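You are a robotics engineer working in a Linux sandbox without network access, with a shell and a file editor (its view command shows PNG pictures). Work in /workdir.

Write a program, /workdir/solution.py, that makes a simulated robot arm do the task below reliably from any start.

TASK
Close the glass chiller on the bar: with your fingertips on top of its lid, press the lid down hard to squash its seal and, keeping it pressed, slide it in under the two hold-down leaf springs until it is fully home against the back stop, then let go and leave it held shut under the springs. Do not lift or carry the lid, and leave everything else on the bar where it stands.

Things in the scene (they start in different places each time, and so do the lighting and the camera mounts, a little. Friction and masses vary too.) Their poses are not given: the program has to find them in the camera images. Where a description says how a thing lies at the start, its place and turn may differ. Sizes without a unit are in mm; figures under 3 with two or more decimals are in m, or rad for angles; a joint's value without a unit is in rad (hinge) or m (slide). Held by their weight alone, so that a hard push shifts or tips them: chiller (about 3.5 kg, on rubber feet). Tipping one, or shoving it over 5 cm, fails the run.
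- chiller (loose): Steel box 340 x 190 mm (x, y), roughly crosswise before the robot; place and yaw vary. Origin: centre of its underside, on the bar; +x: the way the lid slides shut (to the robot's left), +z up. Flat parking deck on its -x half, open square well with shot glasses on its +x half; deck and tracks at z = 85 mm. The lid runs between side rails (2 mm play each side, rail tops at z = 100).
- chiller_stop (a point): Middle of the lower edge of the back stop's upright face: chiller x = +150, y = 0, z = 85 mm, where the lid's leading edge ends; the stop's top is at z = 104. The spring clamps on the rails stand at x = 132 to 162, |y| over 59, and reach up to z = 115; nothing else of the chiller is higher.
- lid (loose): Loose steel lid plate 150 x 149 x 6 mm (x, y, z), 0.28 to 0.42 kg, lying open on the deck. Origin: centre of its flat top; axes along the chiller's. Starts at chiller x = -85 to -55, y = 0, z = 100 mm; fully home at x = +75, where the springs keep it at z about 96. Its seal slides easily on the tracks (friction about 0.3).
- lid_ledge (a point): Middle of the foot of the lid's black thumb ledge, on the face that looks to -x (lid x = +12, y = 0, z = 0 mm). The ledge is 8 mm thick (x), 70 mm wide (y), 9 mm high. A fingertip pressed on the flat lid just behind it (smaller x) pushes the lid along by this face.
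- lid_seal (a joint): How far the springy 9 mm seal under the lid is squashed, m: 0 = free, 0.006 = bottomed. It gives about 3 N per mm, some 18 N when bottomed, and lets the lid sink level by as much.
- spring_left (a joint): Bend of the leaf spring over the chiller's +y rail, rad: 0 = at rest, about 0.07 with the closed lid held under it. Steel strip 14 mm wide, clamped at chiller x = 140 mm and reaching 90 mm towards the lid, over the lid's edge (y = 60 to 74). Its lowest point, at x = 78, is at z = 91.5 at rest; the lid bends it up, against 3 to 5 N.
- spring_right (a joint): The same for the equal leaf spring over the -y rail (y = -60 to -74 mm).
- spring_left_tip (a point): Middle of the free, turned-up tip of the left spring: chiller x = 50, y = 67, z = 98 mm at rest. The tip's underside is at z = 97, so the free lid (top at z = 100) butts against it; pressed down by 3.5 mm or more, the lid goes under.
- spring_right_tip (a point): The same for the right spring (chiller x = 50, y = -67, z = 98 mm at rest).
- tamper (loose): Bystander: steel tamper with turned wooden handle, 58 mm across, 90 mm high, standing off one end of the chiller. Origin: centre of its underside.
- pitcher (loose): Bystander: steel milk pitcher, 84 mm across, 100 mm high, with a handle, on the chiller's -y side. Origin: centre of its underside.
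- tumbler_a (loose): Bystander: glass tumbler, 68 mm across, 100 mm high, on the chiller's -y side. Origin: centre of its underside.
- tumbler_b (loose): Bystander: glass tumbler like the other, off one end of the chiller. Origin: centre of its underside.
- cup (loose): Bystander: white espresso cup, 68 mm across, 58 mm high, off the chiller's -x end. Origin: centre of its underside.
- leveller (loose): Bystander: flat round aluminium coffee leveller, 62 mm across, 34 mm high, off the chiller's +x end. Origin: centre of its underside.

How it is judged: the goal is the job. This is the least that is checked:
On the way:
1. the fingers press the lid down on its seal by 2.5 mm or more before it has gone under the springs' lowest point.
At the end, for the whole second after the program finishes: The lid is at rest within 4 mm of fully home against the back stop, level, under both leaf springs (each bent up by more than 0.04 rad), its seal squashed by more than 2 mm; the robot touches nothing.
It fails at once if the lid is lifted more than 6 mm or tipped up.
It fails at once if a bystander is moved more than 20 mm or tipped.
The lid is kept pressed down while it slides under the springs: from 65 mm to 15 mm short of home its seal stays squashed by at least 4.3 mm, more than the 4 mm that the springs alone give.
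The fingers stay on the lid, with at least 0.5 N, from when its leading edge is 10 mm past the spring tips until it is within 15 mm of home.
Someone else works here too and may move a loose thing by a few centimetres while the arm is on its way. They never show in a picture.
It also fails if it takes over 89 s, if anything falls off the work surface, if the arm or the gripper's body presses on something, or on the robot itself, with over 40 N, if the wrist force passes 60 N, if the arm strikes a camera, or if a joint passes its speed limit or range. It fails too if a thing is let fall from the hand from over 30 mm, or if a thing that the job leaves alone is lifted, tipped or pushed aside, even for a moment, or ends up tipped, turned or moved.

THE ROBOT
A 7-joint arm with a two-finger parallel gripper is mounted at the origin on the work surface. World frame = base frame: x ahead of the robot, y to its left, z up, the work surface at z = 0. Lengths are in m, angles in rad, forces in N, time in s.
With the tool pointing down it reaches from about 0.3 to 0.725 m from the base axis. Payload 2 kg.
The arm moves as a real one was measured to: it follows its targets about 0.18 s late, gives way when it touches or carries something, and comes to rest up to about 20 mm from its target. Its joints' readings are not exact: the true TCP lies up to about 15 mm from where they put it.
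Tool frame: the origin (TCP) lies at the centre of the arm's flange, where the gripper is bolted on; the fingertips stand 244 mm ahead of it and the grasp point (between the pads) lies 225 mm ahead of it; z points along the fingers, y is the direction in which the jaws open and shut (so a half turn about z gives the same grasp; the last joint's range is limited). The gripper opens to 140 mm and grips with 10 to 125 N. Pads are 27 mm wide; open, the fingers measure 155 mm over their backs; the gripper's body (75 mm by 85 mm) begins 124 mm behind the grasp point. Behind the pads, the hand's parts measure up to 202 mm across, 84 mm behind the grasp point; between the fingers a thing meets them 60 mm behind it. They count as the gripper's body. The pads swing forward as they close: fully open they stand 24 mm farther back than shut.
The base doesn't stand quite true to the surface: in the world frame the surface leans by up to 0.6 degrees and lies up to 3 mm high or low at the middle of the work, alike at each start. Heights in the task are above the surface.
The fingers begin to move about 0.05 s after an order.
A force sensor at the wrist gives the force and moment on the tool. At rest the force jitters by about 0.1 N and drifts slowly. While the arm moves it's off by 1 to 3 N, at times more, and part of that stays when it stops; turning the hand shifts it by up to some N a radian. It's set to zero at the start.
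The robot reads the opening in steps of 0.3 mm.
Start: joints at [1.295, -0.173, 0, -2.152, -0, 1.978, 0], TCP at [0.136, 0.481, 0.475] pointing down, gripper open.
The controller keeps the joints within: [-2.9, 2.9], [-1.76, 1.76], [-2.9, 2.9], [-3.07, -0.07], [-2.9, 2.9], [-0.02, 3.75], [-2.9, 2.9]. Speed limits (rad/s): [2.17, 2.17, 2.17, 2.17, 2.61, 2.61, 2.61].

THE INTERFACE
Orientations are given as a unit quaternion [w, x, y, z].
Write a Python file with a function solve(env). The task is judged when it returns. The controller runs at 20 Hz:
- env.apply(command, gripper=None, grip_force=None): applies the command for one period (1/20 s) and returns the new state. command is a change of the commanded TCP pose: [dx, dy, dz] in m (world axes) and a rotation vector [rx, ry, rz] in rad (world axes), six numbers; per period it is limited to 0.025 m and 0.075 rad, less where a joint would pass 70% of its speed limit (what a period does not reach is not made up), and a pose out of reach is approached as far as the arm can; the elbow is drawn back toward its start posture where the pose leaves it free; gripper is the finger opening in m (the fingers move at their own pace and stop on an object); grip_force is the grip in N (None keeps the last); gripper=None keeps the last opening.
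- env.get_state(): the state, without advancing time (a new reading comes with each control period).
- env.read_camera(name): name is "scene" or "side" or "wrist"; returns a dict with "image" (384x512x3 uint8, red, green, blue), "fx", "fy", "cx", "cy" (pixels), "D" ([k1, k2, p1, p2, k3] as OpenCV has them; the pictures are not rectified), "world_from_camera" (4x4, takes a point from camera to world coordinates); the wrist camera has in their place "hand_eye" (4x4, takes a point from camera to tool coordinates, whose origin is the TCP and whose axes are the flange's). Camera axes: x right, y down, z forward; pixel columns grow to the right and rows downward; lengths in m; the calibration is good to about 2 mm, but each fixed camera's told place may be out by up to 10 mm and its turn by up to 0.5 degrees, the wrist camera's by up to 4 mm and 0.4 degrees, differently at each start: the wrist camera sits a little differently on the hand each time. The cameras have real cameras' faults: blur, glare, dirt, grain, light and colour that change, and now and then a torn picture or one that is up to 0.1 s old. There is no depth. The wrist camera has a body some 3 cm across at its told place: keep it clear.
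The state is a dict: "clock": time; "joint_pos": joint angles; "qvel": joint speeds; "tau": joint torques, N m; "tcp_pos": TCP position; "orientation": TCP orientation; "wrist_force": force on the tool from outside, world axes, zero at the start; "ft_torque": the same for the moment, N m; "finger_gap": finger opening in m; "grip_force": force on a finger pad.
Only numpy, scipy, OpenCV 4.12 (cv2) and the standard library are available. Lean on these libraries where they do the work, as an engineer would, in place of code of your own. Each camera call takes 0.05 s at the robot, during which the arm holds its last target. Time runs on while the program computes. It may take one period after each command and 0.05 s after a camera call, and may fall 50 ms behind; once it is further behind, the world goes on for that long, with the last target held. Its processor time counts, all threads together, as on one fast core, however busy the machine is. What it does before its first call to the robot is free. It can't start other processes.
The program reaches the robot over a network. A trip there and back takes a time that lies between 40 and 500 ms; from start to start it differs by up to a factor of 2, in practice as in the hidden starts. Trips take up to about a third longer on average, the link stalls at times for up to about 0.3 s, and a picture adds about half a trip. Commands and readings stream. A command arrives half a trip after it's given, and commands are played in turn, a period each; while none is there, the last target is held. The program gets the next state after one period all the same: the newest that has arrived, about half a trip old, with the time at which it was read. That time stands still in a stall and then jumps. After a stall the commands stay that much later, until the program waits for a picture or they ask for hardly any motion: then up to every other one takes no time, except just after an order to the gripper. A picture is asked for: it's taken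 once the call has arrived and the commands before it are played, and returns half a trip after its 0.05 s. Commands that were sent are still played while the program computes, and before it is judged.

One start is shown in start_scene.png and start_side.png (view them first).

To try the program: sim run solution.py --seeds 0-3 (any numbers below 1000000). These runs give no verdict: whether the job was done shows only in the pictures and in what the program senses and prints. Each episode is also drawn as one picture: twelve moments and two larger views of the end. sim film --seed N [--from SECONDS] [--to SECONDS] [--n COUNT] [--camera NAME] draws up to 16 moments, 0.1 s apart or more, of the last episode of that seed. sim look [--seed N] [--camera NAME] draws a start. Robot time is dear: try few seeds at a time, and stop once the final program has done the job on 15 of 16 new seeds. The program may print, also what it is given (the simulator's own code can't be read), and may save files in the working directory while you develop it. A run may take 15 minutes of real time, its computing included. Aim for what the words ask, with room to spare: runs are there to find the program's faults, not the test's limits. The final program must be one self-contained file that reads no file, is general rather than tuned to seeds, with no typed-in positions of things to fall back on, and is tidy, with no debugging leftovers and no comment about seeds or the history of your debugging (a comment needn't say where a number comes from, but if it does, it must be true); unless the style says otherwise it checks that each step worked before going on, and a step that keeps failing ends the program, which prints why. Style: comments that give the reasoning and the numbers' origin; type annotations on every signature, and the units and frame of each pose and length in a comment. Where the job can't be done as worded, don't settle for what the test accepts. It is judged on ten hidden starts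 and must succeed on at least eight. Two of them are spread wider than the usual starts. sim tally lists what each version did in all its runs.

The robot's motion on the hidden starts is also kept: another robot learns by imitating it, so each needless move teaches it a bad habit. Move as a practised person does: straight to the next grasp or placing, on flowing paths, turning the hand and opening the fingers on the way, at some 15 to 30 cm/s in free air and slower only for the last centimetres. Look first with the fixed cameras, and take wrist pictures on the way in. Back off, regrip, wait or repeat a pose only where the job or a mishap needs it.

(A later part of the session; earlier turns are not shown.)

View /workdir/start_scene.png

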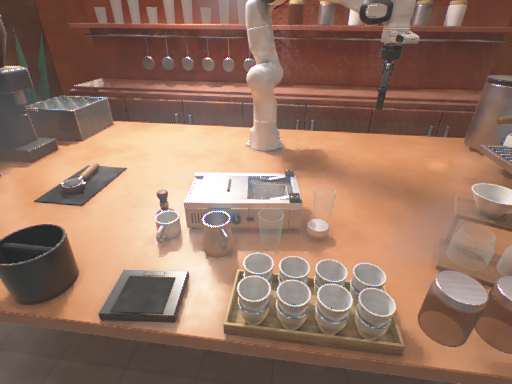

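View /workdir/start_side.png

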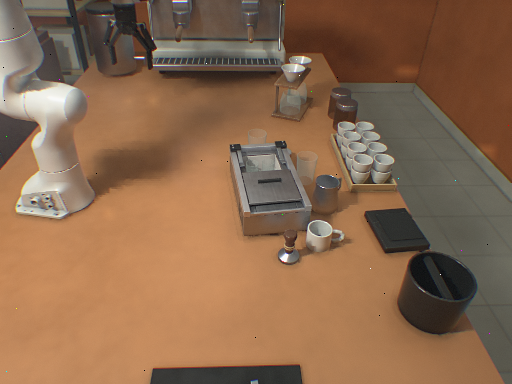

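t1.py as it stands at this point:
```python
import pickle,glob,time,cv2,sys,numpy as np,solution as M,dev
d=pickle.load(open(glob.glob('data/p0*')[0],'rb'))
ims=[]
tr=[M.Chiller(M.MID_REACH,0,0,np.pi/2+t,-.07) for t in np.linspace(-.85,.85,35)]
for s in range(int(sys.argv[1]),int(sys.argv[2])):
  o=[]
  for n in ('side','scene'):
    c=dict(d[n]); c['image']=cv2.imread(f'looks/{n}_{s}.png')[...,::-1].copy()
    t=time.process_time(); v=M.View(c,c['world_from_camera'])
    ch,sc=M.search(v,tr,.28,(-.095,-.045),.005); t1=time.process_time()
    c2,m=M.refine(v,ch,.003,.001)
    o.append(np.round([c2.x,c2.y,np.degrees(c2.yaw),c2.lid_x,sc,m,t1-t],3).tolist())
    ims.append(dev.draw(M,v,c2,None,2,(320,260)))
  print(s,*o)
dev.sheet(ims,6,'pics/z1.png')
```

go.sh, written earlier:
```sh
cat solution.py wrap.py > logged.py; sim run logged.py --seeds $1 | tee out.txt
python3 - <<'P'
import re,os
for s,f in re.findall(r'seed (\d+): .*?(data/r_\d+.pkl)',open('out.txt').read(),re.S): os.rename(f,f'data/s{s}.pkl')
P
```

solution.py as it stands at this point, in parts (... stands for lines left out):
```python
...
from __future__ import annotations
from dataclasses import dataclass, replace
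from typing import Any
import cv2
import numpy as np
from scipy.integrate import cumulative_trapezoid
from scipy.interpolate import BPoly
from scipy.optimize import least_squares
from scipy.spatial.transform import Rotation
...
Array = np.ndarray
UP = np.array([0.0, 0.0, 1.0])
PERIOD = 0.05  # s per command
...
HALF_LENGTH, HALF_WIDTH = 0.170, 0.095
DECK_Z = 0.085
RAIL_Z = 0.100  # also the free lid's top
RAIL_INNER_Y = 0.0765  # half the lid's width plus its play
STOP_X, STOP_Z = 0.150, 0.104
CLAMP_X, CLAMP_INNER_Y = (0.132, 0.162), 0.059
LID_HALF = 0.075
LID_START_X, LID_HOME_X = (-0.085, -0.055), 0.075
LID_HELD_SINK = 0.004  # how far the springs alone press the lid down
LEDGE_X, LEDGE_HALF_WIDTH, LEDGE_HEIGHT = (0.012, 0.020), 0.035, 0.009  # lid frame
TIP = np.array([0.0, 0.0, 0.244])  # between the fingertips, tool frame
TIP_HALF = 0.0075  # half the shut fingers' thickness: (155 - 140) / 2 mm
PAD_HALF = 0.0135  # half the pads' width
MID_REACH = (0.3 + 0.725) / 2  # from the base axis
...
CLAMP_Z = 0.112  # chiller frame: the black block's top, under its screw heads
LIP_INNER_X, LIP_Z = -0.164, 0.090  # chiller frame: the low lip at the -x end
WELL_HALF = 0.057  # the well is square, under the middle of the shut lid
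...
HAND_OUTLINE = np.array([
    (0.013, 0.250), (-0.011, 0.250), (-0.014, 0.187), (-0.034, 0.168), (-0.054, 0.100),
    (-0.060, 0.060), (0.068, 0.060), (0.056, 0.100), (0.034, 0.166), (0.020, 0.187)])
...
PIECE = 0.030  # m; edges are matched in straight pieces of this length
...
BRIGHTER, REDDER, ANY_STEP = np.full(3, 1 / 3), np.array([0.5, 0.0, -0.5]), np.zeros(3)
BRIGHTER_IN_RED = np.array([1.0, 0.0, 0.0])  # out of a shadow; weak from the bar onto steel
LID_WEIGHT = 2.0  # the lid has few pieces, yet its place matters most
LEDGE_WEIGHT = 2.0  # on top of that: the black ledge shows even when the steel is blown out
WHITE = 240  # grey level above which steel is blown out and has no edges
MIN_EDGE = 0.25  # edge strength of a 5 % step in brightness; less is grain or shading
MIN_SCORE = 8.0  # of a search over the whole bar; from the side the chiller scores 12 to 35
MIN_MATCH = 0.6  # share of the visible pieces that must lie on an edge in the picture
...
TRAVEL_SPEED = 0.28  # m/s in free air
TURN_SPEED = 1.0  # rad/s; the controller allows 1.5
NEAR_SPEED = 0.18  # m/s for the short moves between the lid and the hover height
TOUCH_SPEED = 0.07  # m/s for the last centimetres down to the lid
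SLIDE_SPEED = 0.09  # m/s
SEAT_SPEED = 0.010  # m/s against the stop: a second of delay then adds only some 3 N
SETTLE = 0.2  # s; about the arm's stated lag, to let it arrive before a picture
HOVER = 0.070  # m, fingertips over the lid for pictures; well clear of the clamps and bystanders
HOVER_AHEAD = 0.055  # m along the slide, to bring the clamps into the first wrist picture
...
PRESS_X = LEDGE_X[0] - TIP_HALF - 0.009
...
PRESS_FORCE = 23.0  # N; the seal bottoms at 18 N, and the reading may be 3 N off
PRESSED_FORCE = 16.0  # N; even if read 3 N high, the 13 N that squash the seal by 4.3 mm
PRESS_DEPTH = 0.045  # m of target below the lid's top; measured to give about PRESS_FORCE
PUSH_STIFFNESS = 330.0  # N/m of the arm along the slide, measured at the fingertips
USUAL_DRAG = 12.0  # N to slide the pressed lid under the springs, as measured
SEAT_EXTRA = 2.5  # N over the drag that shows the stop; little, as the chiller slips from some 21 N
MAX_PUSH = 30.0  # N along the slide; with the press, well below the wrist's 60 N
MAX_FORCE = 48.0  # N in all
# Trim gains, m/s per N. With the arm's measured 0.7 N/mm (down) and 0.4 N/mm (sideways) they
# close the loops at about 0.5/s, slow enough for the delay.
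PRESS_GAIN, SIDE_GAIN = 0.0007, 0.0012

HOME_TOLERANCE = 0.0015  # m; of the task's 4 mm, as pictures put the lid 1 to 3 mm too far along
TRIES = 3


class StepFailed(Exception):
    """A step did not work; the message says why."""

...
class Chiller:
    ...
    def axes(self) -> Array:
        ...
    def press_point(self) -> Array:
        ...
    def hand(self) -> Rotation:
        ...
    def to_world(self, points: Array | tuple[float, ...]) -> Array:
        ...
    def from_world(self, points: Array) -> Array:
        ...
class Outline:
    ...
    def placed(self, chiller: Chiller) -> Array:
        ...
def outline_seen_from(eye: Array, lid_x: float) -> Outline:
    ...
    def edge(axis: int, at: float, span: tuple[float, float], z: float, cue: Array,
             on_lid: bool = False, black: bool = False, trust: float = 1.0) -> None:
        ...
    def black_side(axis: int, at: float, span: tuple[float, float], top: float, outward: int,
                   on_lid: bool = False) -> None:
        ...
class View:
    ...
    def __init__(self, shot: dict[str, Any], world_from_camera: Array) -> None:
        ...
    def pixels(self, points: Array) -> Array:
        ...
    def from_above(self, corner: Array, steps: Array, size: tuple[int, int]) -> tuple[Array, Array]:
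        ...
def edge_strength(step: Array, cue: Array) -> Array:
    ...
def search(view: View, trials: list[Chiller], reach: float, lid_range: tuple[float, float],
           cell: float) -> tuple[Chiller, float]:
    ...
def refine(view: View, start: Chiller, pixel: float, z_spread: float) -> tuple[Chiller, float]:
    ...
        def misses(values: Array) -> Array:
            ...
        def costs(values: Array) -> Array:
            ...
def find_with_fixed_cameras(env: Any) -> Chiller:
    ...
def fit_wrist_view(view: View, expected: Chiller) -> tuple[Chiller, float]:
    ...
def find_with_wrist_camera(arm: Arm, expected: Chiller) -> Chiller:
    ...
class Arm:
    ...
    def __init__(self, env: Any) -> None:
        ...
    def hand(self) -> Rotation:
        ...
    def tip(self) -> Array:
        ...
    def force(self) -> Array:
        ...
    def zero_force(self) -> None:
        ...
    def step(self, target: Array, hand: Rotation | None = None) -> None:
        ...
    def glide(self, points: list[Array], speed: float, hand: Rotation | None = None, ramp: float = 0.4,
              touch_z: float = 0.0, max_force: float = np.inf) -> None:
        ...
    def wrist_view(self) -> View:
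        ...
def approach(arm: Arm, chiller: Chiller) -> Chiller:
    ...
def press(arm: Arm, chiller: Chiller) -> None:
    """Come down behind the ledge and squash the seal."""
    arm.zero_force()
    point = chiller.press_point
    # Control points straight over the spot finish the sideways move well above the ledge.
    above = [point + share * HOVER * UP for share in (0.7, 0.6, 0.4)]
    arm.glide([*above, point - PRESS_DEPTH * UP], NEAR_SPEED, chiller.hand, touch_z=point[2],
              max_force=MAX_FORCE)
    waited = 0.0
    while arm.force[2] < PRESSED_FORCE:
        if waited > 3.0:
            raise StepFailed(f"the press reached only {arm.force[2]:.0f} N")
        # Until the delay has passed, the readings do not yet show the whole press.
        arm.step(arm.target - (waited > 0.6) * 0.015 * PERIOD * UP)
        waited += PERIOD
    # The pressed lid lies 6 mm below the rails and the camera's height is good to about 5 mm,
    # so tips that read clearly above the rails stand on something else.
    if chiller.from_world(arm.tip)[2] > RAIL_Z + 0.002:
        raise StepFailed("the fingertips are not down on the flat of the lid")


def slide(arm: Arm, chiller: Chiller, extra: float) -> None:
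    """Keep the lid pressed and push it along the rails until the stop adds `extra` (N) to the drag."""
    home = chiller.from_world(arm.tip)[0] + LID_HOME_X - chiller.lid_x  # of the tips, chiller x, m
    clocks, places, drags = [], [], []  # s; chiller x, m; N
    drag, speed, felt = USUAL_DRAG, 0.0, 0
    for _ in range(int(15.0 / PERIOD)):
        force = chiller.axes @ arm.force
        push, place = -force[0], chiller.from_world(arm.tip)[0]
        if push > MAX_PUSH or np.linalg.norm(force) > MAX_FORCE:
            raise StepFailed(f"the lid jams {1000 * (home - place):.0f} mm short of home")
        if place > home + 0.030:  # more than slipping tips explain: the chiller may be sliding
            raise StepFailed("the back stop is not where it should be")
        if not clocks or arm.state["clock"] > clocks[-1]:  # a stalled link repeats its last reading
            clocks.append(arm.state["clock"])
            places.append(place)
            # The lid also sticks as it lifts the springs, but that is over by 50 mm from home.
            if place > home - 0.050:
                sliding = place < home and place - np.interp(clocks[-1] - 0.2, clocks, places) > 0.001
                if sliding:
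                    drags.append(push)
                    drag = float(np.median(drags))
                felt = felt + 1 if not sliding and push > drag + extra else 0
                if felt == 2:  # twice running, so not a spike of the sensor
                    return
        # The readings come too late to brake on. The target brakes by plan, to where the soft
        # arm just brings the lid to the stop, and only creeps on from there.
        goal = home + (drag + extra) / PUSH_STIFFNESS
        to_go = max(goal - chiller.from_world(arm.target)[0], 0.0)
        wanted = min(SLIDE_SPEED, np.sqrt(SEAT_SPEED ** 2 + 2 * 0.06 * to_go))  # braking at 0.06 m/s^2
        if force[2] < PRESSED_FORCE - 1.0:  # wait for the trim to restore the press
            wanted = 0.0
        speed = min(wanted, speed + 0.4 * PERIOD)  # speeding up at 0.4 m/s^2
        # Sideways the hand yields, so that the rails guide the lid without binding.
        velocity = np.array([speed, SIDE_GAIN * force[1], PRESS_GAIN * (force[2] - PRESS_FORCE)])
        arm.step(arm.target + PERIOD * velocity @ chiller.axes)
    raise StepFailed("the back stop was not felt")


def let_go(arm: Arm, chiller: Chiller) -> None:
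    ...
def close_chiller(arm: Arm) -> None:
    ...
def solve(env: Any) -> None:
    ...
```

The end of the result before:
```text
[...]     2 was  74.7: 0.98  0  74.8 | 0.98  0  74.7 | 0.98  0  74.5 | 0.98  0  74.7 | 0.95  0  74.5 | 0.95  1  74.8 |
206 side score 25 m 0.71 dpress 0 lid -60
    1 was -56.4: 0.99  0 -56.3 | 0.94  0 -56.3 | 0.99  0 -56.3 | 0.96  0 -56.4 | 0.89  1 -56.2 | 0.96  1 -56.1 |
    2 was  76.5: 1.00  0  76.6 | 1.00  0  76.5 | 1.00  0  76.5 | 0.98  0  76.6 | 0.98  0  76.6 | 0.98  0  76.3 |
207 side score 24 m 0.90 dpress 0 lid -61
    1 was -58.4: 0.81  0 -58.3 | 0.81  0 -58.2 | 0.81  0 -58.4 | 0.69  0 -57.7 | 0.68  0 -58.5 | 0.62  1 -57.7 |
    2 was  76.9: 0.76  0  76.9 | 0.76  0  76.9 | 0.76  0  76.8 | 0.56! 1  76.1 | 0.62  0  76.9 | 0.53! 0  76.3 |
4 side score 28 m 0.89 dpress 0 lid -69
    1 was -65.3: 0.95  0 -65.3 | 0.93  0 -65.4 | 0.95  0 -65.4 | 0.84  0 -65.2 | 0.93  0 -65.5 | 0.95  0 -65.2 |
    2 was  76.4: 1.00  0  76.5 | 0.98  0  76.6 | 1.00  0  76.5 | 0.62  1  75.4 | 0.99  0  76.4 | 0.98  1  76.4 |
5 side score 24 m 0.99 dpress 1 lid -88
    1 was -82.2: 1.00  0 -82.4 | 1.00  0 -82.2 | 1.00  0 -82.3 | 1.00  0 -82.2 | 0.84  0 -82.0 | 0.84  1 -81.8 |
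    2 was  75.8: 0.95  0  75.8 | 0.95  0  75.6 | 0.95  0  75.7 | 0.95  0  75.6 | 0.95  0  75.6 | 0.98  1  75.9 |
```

```bash
cd /workdir; export OMP_NUM_THREADS=1; sed -i 's/^MIN_SCORE = 8.0 .*/MIN_SCORE = 10.0  # of a search over the whole bar; from the side the chiller scores some 20 to 40/' solution.py; sed -i 's/,.28,/,.36,/' t1.py
(python3 t1.py 2 18 >a & python3 t1.py 18 34 > b & python3 t1.py 34 50 >c; wait); cat a b c | tr -d '[],' | awk '{d=sqrt(($2-$9)^2+($3-$10)^2); if($6<12||$7<.62||d>.095) print}'; cat a b c | wc -l; rm a b c
awk 'length>115' solution.py; md5sum solution.py; bash go.sh 300-307 | grep -v -e data/ -e printed -e drawn; python3 an.py 300 301 302 303 304 305 306 307
```

View /workdir/pics/z.png

```text
18 0.471 0.137 69.164 -0.086 15.686 0.599 1.777 0.472 0.13 67.764 -0.055 13.375 0.547 1.428
48
336f13a22471d5cbd8ff363d8644ec3f  solution.py
seed 300: ran (14.17 s, 0.73 s of it while the program computed)
  peaks (forces smoothed over 0.04 s; joint_speed as a share of its limit): {'wrist_N': 30.47, 'joint_speed': 0.25}
    The lid is shut: seen at x = 74.8 mm, home is 75.
seed 301: ran (17.8 s, 1.0 s of it while the program computed)
  peaks (forces smoothed over 0.04 s; joint_speed as a share of its limit): {'wrist_N': 26.82, 'joint_speed': 0.31}
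    The lid is shut: seen at x = 76.8 mm, home is 75.
seed 302: ran (14.99 s, 0.8 s of it while the program computed)
  peaks (forces smoothed over 0.04 s; joint_speed as a share of its limit): {'wrist_N': 28.16, 'joint_speed': 0.24}
    The lid is shut: seen at x = 76.0 mm, home is 75.
seed 303: ran (16.42 s, 0.93 s of it while the program computed)
  peaks (forces smoothed over 0.04 s; joint_speed as a share of its limit): {'wrist_N': 29.34, 'joint_speed': 0.26}
    The lid is shut: seen at x = 74.0 mm, home is 75.
seed 304: ran (15.52 s, 0.88 s of it while the program computed)
  peaks (forces smoothed over 0.04 s; joint_speed as a share of its limit): {'wrist_N': 31.21, 'joint_speed': 0.19}
    The lid is shut: seen at x = 75.5 mm, home is 75.
seed 305: ran (16.07 s, 0.9 s of it while the program computed)
  peaks (forces smoothed over 0.04 s; joint_speed as a share of its limit): {'wrist_N': 28.38, 'joint_speed': 0.28}
    The lid is shut: seen at x = 77.0 mm, home is 75.
seed 306: ran (15.24 s, 0.87 s of it while the program computed)
  peaks (forces smoothed over 0.04 s; joint_speed as a share of its limit): {'wrist_N': 27.04, 'joint_speed': 0.24}
    The lid is shut: seen at x = 75.6 mm, home is 75.
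seed 307: ran (15.79 s, 0.76 s of it while the program computed)
  peaks (forces smoothed over 0.04 s; joint_speed as a share of its limit): {'wrist_N': 28.95, 'joint_speed': 0.23}
    The lid is shut: seen at x = 75.4 mm, home is 75.
8 run
== seed 300
  fit t=0.41 [ 512.2  -91.6    0.2] yaw 75.6 lid -63.7 match 0.97
  fit t=5.09 [ 507.3 -107.9    1.2] yaw 75.6 lid -61.4 match 0.98
  fit t=12.46 [ 507.6 -108.5    1.5] yaw 75.6 lid 74.8 match 0.95
  land lid-x -6.0 y 2.1 z 92.4 | travel-need 1.6 | Fz 17.6..27.3 z 91.9..92.2 | push max 17.2 end 15.1 | |Fy| 9.1 | drift in letgo -1.6..0.2 | t [3.65, 2.1, 2.8, 1.65]
== seed 301
  fit t=0.58 [ 616.7 -140.6   -0.0] yaw 114.7 lid -59.4 match 0.94
  fit t=5.99 [ 621.4 -158.5    0.8] yaw 114.2 lid -56.2 match 0.98
  fit t=16.01 [ 620.1 -159.9    2.2] yaw 114.2 lid 76.8 match 1.00
  land lid-x 0.7 y 3.6 z 95.0 | travel-need 5.6 | Fz 19.4..24.8 z 93.1..94.3 | push max 17.1 end 14.9 | |Fy| 6.7 | drift in letgo -2.6..0.3 | t [4.0, 2.25, 4.95, 1.75]
== seed 302
  fit t=0.50 [ 610.4  119.8   -0.1] yaw 93.2 lid -80.3 match 0.94
  fit t=5.08 [ 613.8  114.9    0.3] yaw 92.7 lid -78.1 match 1.00
  fit t=13.30 [ 613.9  112.5    1.7] yaw 92.8 lid 76.0 match 1.00
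  land lid-x -4.5 y 1.4 z 94.3 | travel-need 2.1 | Fz 18.7..25.3 z 92.5..93.1 | push max 16.6 end 14.9 | |Fy| 7.5 | drift in letgo -3.6..0.2 | t [3.35, 2.15, 3.45, 1.7]
== seed 303
  fit t=0.74 [ 602.3  -19.4    0.4] yaw 77.0 lid -61.9 match 0.98
  fit t=5.86 [ 602.8  -41.3    1.4] yaw 76.6 lid -59.6 match 0.87
  fit t=14.48 [ 602.3  -42.0    3.4] yaw 76.9 lid 74.0 match 0.93
  land lid-x -5.7 y 1.4 z 92.8 | travel-need 1.5 | Fz 18.1..24.7 z 92.3..92.6 | push max 17.4 end 14.8 | |Fy| 7.7 | drift in letgo -3.2..0.3 | t [3.6, 2.45, 3.4, 1.7]
== seed 304
  fit t=0.53 [ 525.7   88.1   -0.1] yaw 97.0 lid -80.2 match 0.93
  fit t=5.39 [ 519.1   80.4   -3.4] yaw 96.7 lid -80.4 match 0.89
  fit t=13.82 [ 518.6   79.6   -0.8] yaw 97.0 lid 75.5 match 0.95
  land lid-x -6.0 y 0.3 z 96.5 | travel-need -0.5 | Fz 17.1..29.3 z 95.6..96.1 | push max 17.3 end 13.8 | |Fy| 9.6 | drift in letgo -0.9..1.4 | t [3.2, 2.35, 3.3, 1.65]
== seed 305
  fit t=0.56 [ 603.2  -54.8   -0.1] yaw 92.7 lid -83.0 match 0.90
  fit t=5.97 [ 607.9  -55.0   -2.7] yaw 92.7 lid -81.6 match 0.96
  fit t=14.32 [ 607.5  -56.5    0.9] yaw 92.7 lid 77.0 match 0.93
  land lid-x -5.1 y 2.4 z 97.9 | travel-need 3.2 | Fz 21.5..26.8 z 96.1..96.9 | push max 14.8 end 12.5 | |Fy| 8.7 | drift in letgo -1.9..0.3 | t [3.8, 2.15, 3.5, 1.65]
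== seed 306
  fit t=0.51 [ 580.7   28.1    0.1] yaw 110.3 lid -56.5 match 0.90
  fit t=5.28 [ 589.7   23.2   -0.7] yaw 110.3 lid -55.0 match 0.93
  fit t=13.57 [ 589.1   22.6    0.1] yaw 110.4 lid 75.6 match 0.91
  land lid-x -4.5 y 2.8 z 95.1 | travel-need 3.8 | Fz 20.9..26.1 z 93.4..94.3 | push max 15.0 end 12.5 | |Fy| 8.2 | drift in letgo -1.7..0.3 | t [3.45, 2.3, 3.35, 1.65]
== seed 307
  fit t=0.62 [ 568.9   79.1   -0.0] yaw 113.1 lid -78.4 match 0.80
  fit t=5.31 [ 567.5   72.7   -1.6] yaw 113.3 lid -76.9 match 0.99
  fit t=14.11 [ 568.0   72.7    0.3] yaw 113.2 lid 75.4 match 0.98
  land lid-x -4.7 y 3.1 z 95.2 | travel-need 3.0 | Fz 20.5..26.5 z 93.9..94.9 | push max 19.1 end 16.3 | |Fy| 8.8 | drift in letgo -1.7..0.4 | t [3.35, 2.15, 3.95, 1.7]
```

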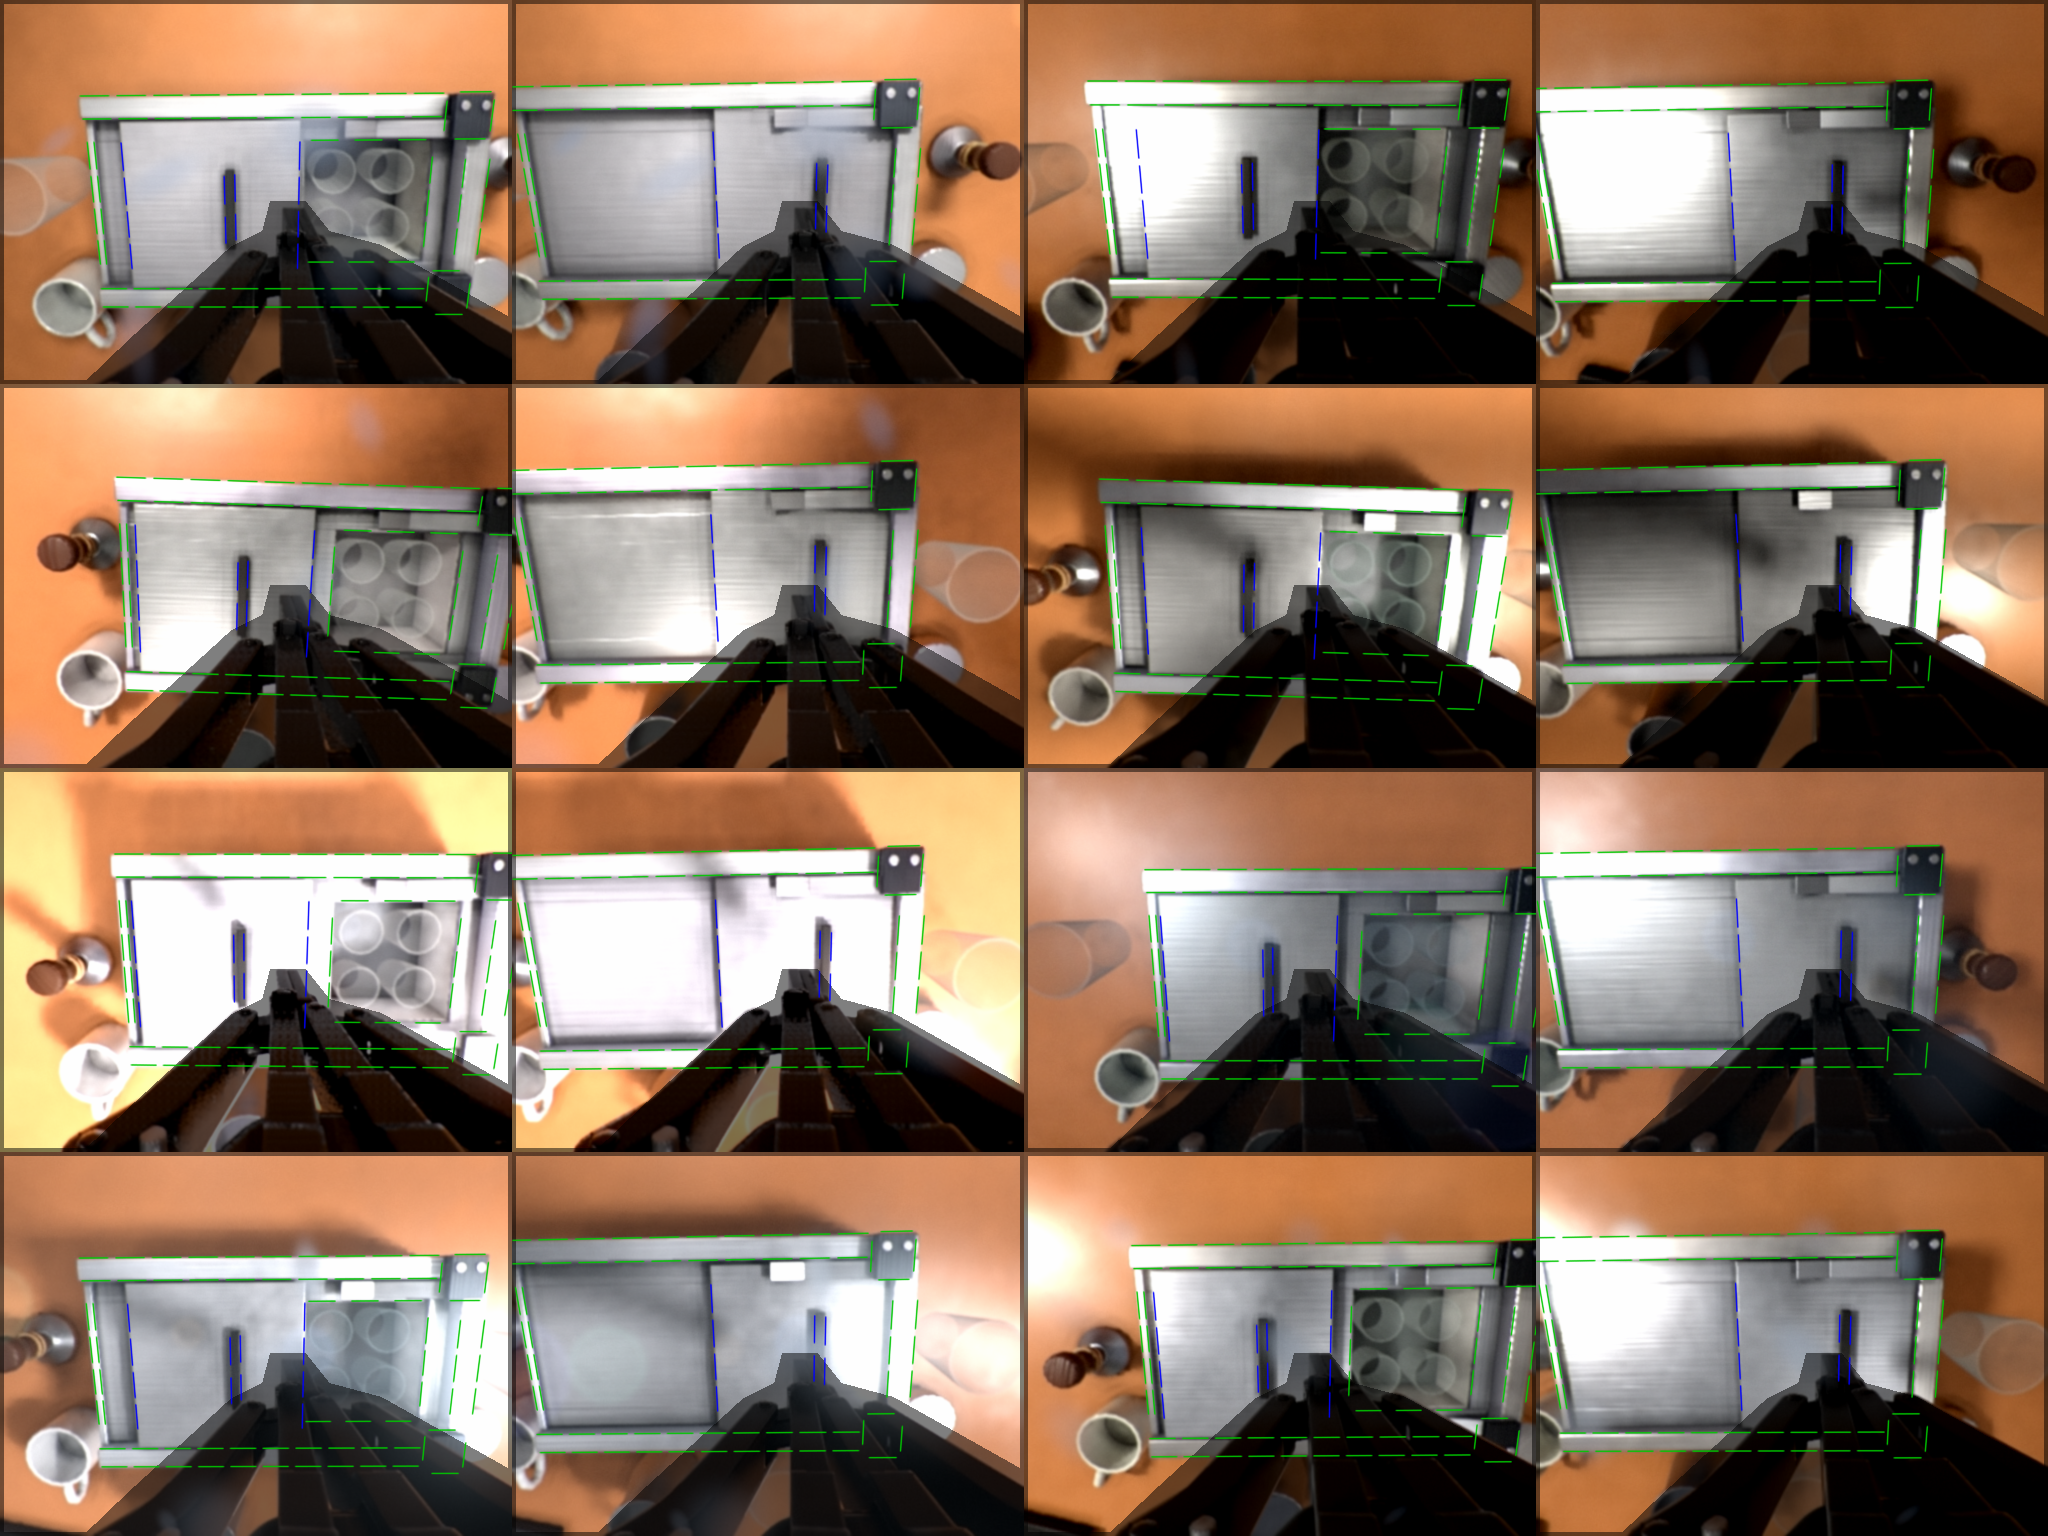

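```bash
cd /workdir; sed -i 's/as pictures put the lid 1 to 3 mm too far along/as pictures put the lid up to 3 mm too far along/' solution.py; sim run solution.py --seeds 308-315 | tee out.txt | grep -v -e printed -e drawn; sim tally | tail -3; python3 - <<'E'
import cv2,re,numpy as np,ast
ims=[]
for s,f in re.findall(r'seed (\d+) drawn, picture: (\S+)',open('out.txt').read()):
    i=cv2.imread(f); w=cv2.resize(i[700:1050,:600],(514,300)); sd=cv2.resize(i[830:1030,800:1050],(375,300),interpolation=cv2.INTER_CUBIC)
    im=np.hstack([w,sd]); cv2.putText(im,s,(5,25),0,.8,(0,0,0),2); ims.append(im)
cv2.imwrite('pics/z.png',np.vstack([np.hstack(ims[k:k+2]) for k in range(0,8,2)]))
src=open('solution.py').read(); t=ast.parse(src)
print('unannotated',[n.name for n in ast.walk(t) if isinstance(n,ast.FunctionDef) and (n.returns is None or any(a.annotation is None and a.arg!='self' for a in n.args.args))])
print('unused',[c for c in set(re.findall(r'\b[A-Z][A-Z_]{2,}\b',src)) if len(re.findall(r'\b'+c+r'\b',src))<2], re.findall(r'(?i)seed|open\(|pickle',src))
E
```

View /workdir/pics/z.png

```text
seed 308: ran (15.62 s, 1.09 s of it while the program computed)
  peaks (forces smoothed over 0.04 s; joint_speed as a share of its limit): {'wrist_N': 28.04, 'joint_speed': 0.27}
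    The lid is shut: seen at x = 76.0 mm, home is 75.
seed 309: ran (16.25 s, 0.77 s of it while the program computed)
  peaks (forces smoothed over 0.04 s; joint_speed as a share of its limit): {'wrist_N': 27.63, 'joint_speed': 0.28}
    The lid is shut: seen at x = 77.0 mm, home is 75.
seed 310: ran (14.59 s, 0.82 s of it while the program computed)
  peaks (forces smoothed over 0.04 s; joint_speed as a share of its limit): {'wrist_N': 28.28, 'joint_speed': 0.2}
    The lid is shut: seen at x = 75.6 mm, home is 75.
seed 311: ran (15.78 s, 0.61 s of it while the program computed)
  peaks (forces smoothed over 0.04 s; joint_speed as a share of its limit): {'wrist_N': 28.76, 'joint_speed': 0.28}
    The lid is shut: seen at x = 76.6 mm, home is 75.
seed 312: ran (14.11 s, 1.1 s of it while the program computed)
  peaks (forces smoothed over 0.04 s; joint_speed as a share of its limit): {'wrist_N': 30.26, 'joint_speed': 0.23}
    The lid is shut: seen at x = 76.7 mm, home is 75.
seed 313: ran (14.69 s, 0.63 s of it while the program computed)
  peaks (forces smoothed over 0.04 s; joint_speed as a share of its limit): {'wrist_N': 29.7, 'joint_speed': 0.21}
    The lid is shut: seen at x = 76.8 mm, home is 75.
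seed 314: ran (20.54 s, 1.35 s of it while the program computed)
  peaks (forces smoothed over 0.04 s; joint_speed as a share of its limit): {'wrist_N': 33.42, 'joint_speed': 0.21}
    Letting go: the fingertips are not down on the flat of the lid.
    The lid is 156 mm short of home.
    The lid is shut: seen at x = 74.7 mm, home is 75.
seed 315: ran (13.37 s, 0.69 s of it while the program computed)
  peaks (forces smoothed over 0.04 s; joint_speed as a share of its limit): {'wrist_N': 31.38, 'joint_speed': 0.18}
    The lid is shut: seen at x = 75.5 mm, home is 75.
8 run
version 10, hover_only.py: 2 runs, on seeds 213-214; peak wrist force 2 N, highest fall 0 mm, largest shift of a thing to be left alone 0 mm
version 11, logged.py: 8 runs, on seeds 300-307; peak wrist force 31 N, highest fall 0 mm, largest shift of a thing to be left alone 0 mm
version 12, solution.py as it stands: 8 runs, on seeds 308-315; peak wrist force 33 N, highest fall 0 mm, largest shift of a thing to be left alone 0 mm
unannotated []
unused ['WARP_INVERSE_MAP'] []
```

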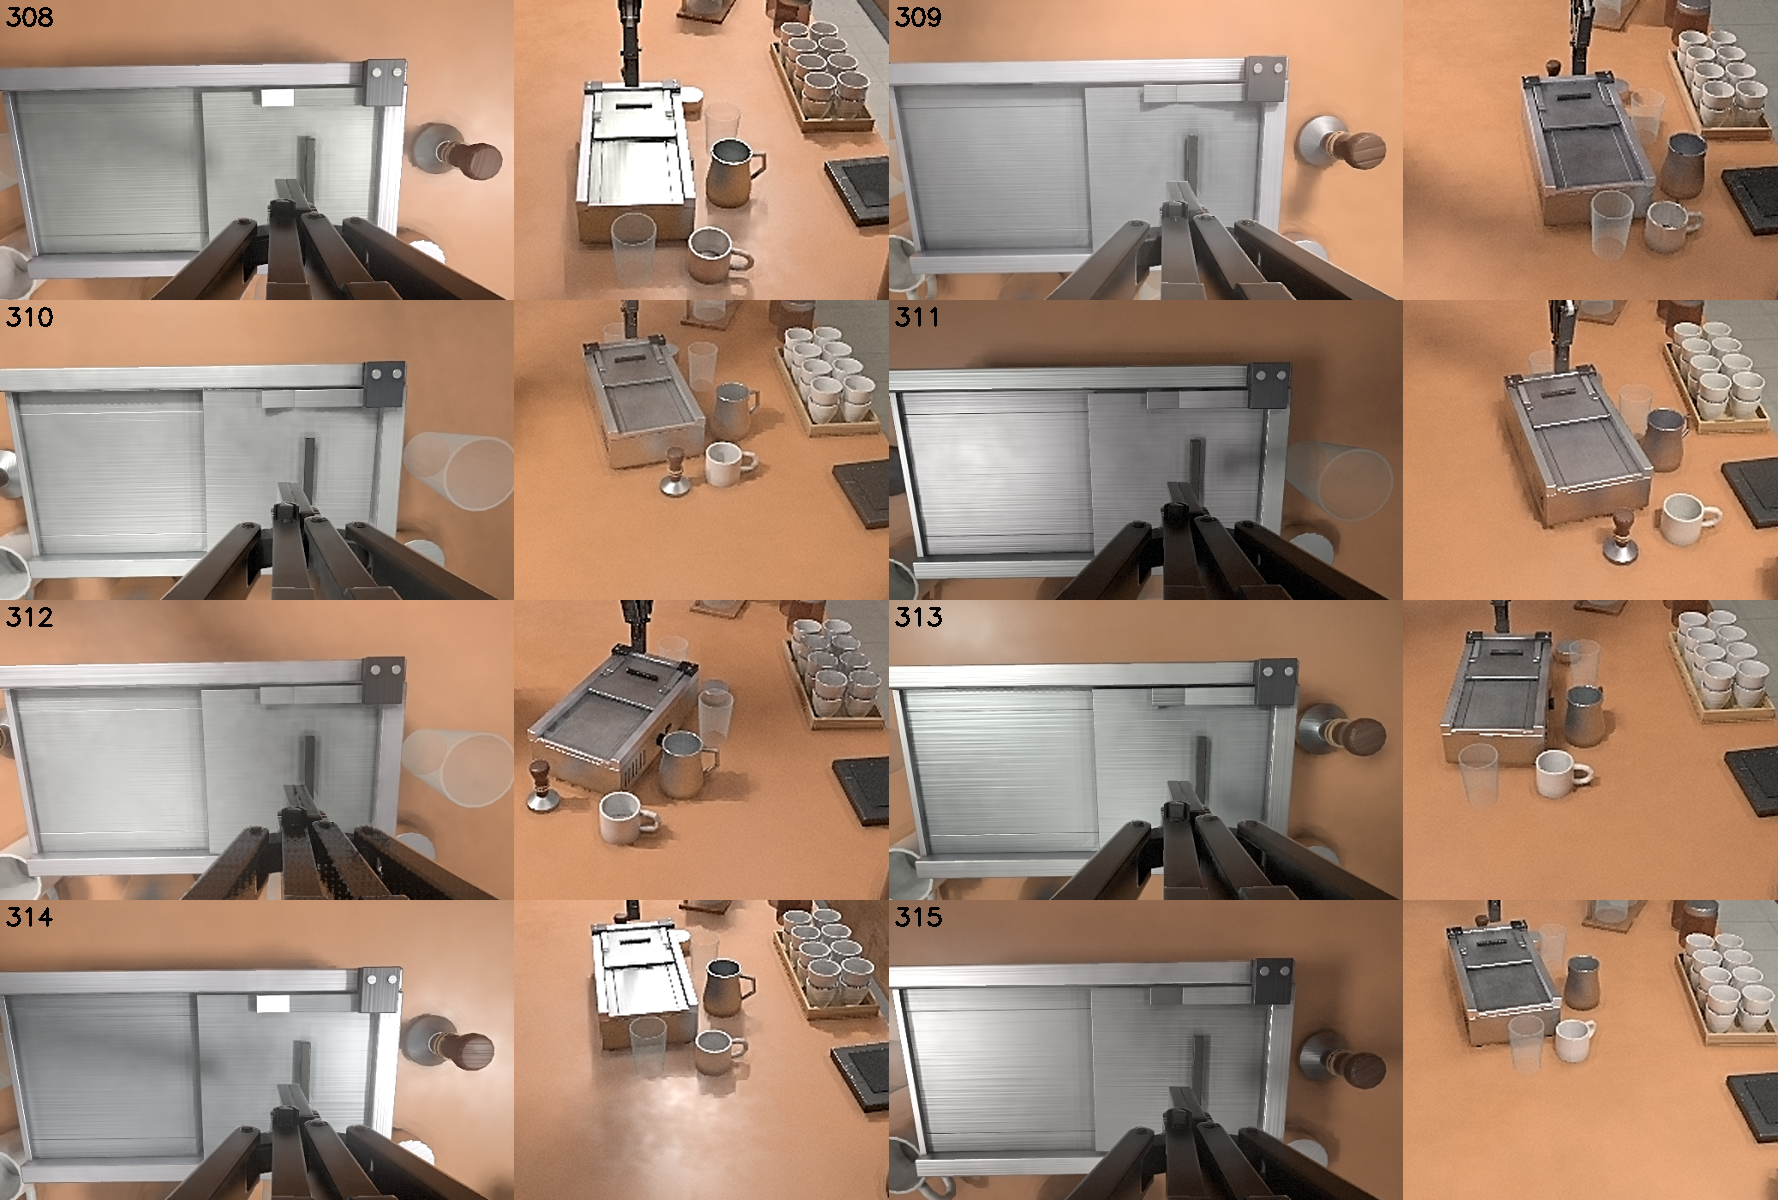

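```bash
cd /workdir; cp $(sim film --seed 314 --from 3.5 --to 15.5 --n 16 --camera wrist | awk '/picture/{print $NF}') pics/z2.png
```

View /workdir/pics/z2.png

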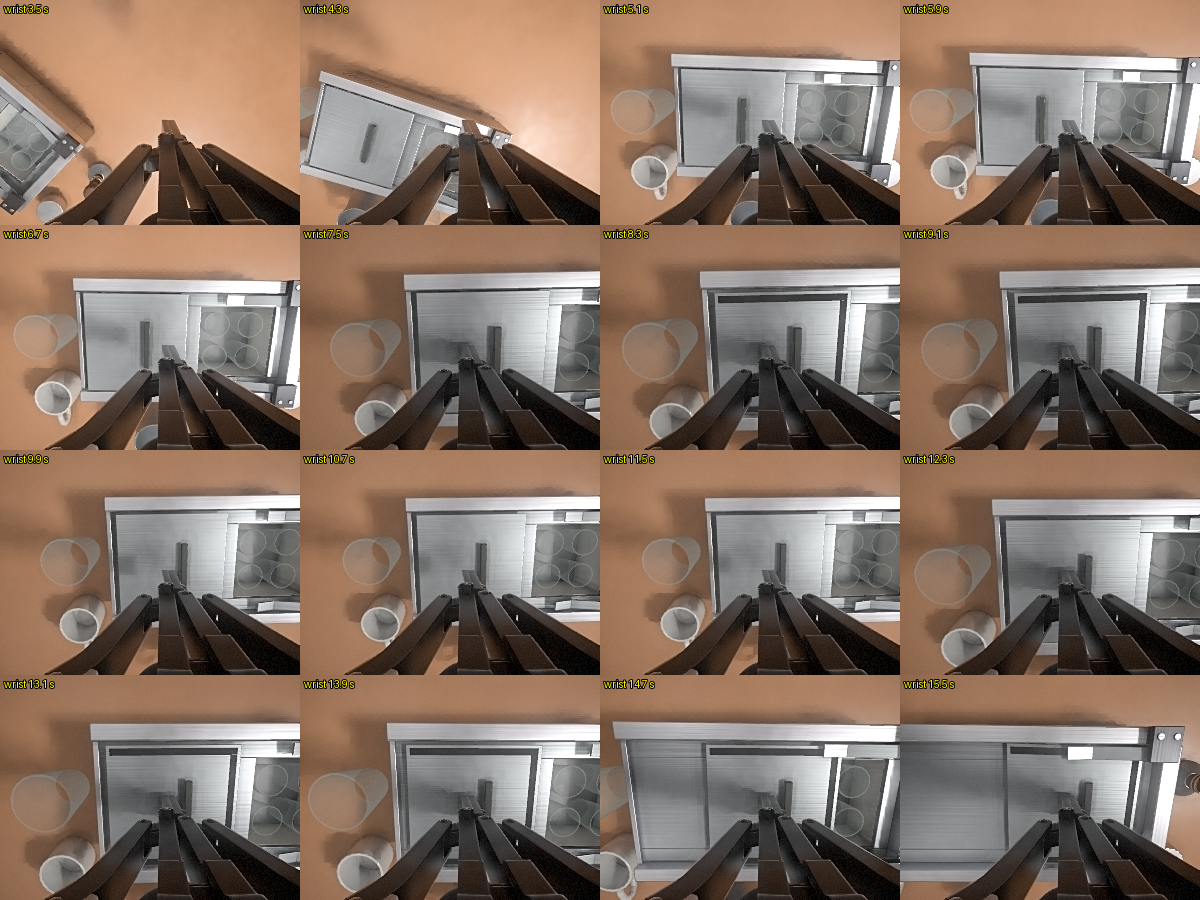

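```bash
cd /workdir; cp solution.py v12.py; python3 - <<'E'
s=open('solution.py').read()
a=s.index("    # The pressed lid lies 6 mm below"); b=s.index("def slide(")
s=s[:a]+'''    # The pressed lid lies 6 mm below the rails, but the camera's height can be a centimetre off,
    # so only tips well above the rails surely stand on something else.
    if chiller.from_world(arm.tip)[2] > RAIL_Z + 0.010:
        raise StepFailed("the fingertips stand on something higher than the lid")


'''+s[b:]
open('solution.py','w').write(s)
E
diff v12.py solution.py; bash go.sh 314 | grep -v -e data/ -e printed; python3 an.py 314; cp $(grep -o '/workdir/pics/film.*png' out.txt) pics/z2.png; mkdir -p dev; mv probe*.py vis.py rect.py a2.py t?.py mis*.py hover_only.py v9.py v12.py logged.py wrap.py an.py dev.py go.sh o4 out.txt old looks data dev/; rm -rf __pycache__; ls
```

View /workdir/pics/z2.png

```text
502,505c502,505
<     # The pressed lid lies 6 mm below the rails and the camera's height is good to about 5 mm,
<     # so tips that read clearly above the rails stand on something else.
<     if chiller.from_world(arm.tip)[2] > RAIL_Z + 0.002:
<         raise StepFailed("the fingertips are not down on the flat of the lid")
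---
>     # The pressed lid lies 6 mm below the rails, but the camera's height can be a centimetre off,
>     # so only tips well above the rails surely stand on something else.
>     if chiller.from_world(arm.tip)[2] > RAIL_Z + 0.010:
>         raise StepFailed("the fingertips stand on something higher than the lid")
seed 314: ran (15.1 s, 0.53 s of it while the program computed)
  peaks (forces smoothed over 0.04 s; joint_speed as a share of its limit): {'wrist_N': 32.69, 'joint_speed': 0.21}
    The lid is shut: seen at x = 74.1 mm, home is 75.
seed 314 drawn, picture: /workdir/pics/film_54_314.png
1 run
== seed 314
  fit t=0.64 [ 555.1  128.3   -0.1] yaw 93.8 lid -84.4 match 0.90
  fit t=5.12 [ 554.3  118.5   -7.8] yaw 93.3 lid -82.0 match 0.86
  fit t=13.37 [ 553.7  122.0    5.4] yaw 93.7 lid 74.1 match 0.86
  land lid-x -6.5 y 0.0 z 101.3 | travel-need 0.6 | Fz 19.2..30.6 z 100.0..100.5 | push max 16.0 end 13.1 | |Fy| 9.4 | drift in letgo -1.4..0.4 | t [3.2, 2.3, 3.25, 1.6]
dev
pics
solution.py
start_scene.png
start_side.png
```

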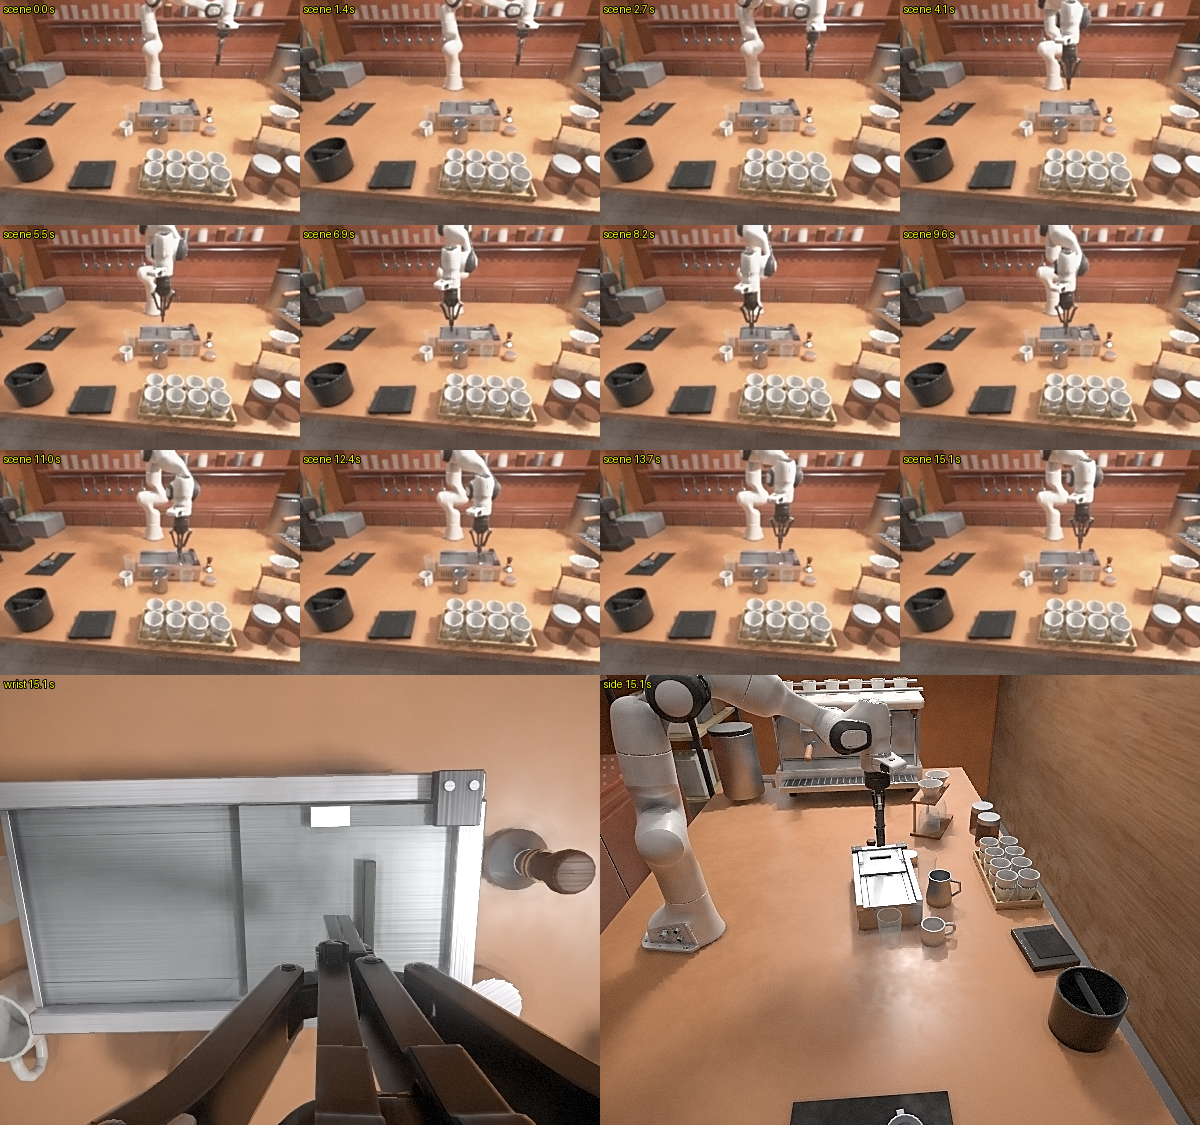

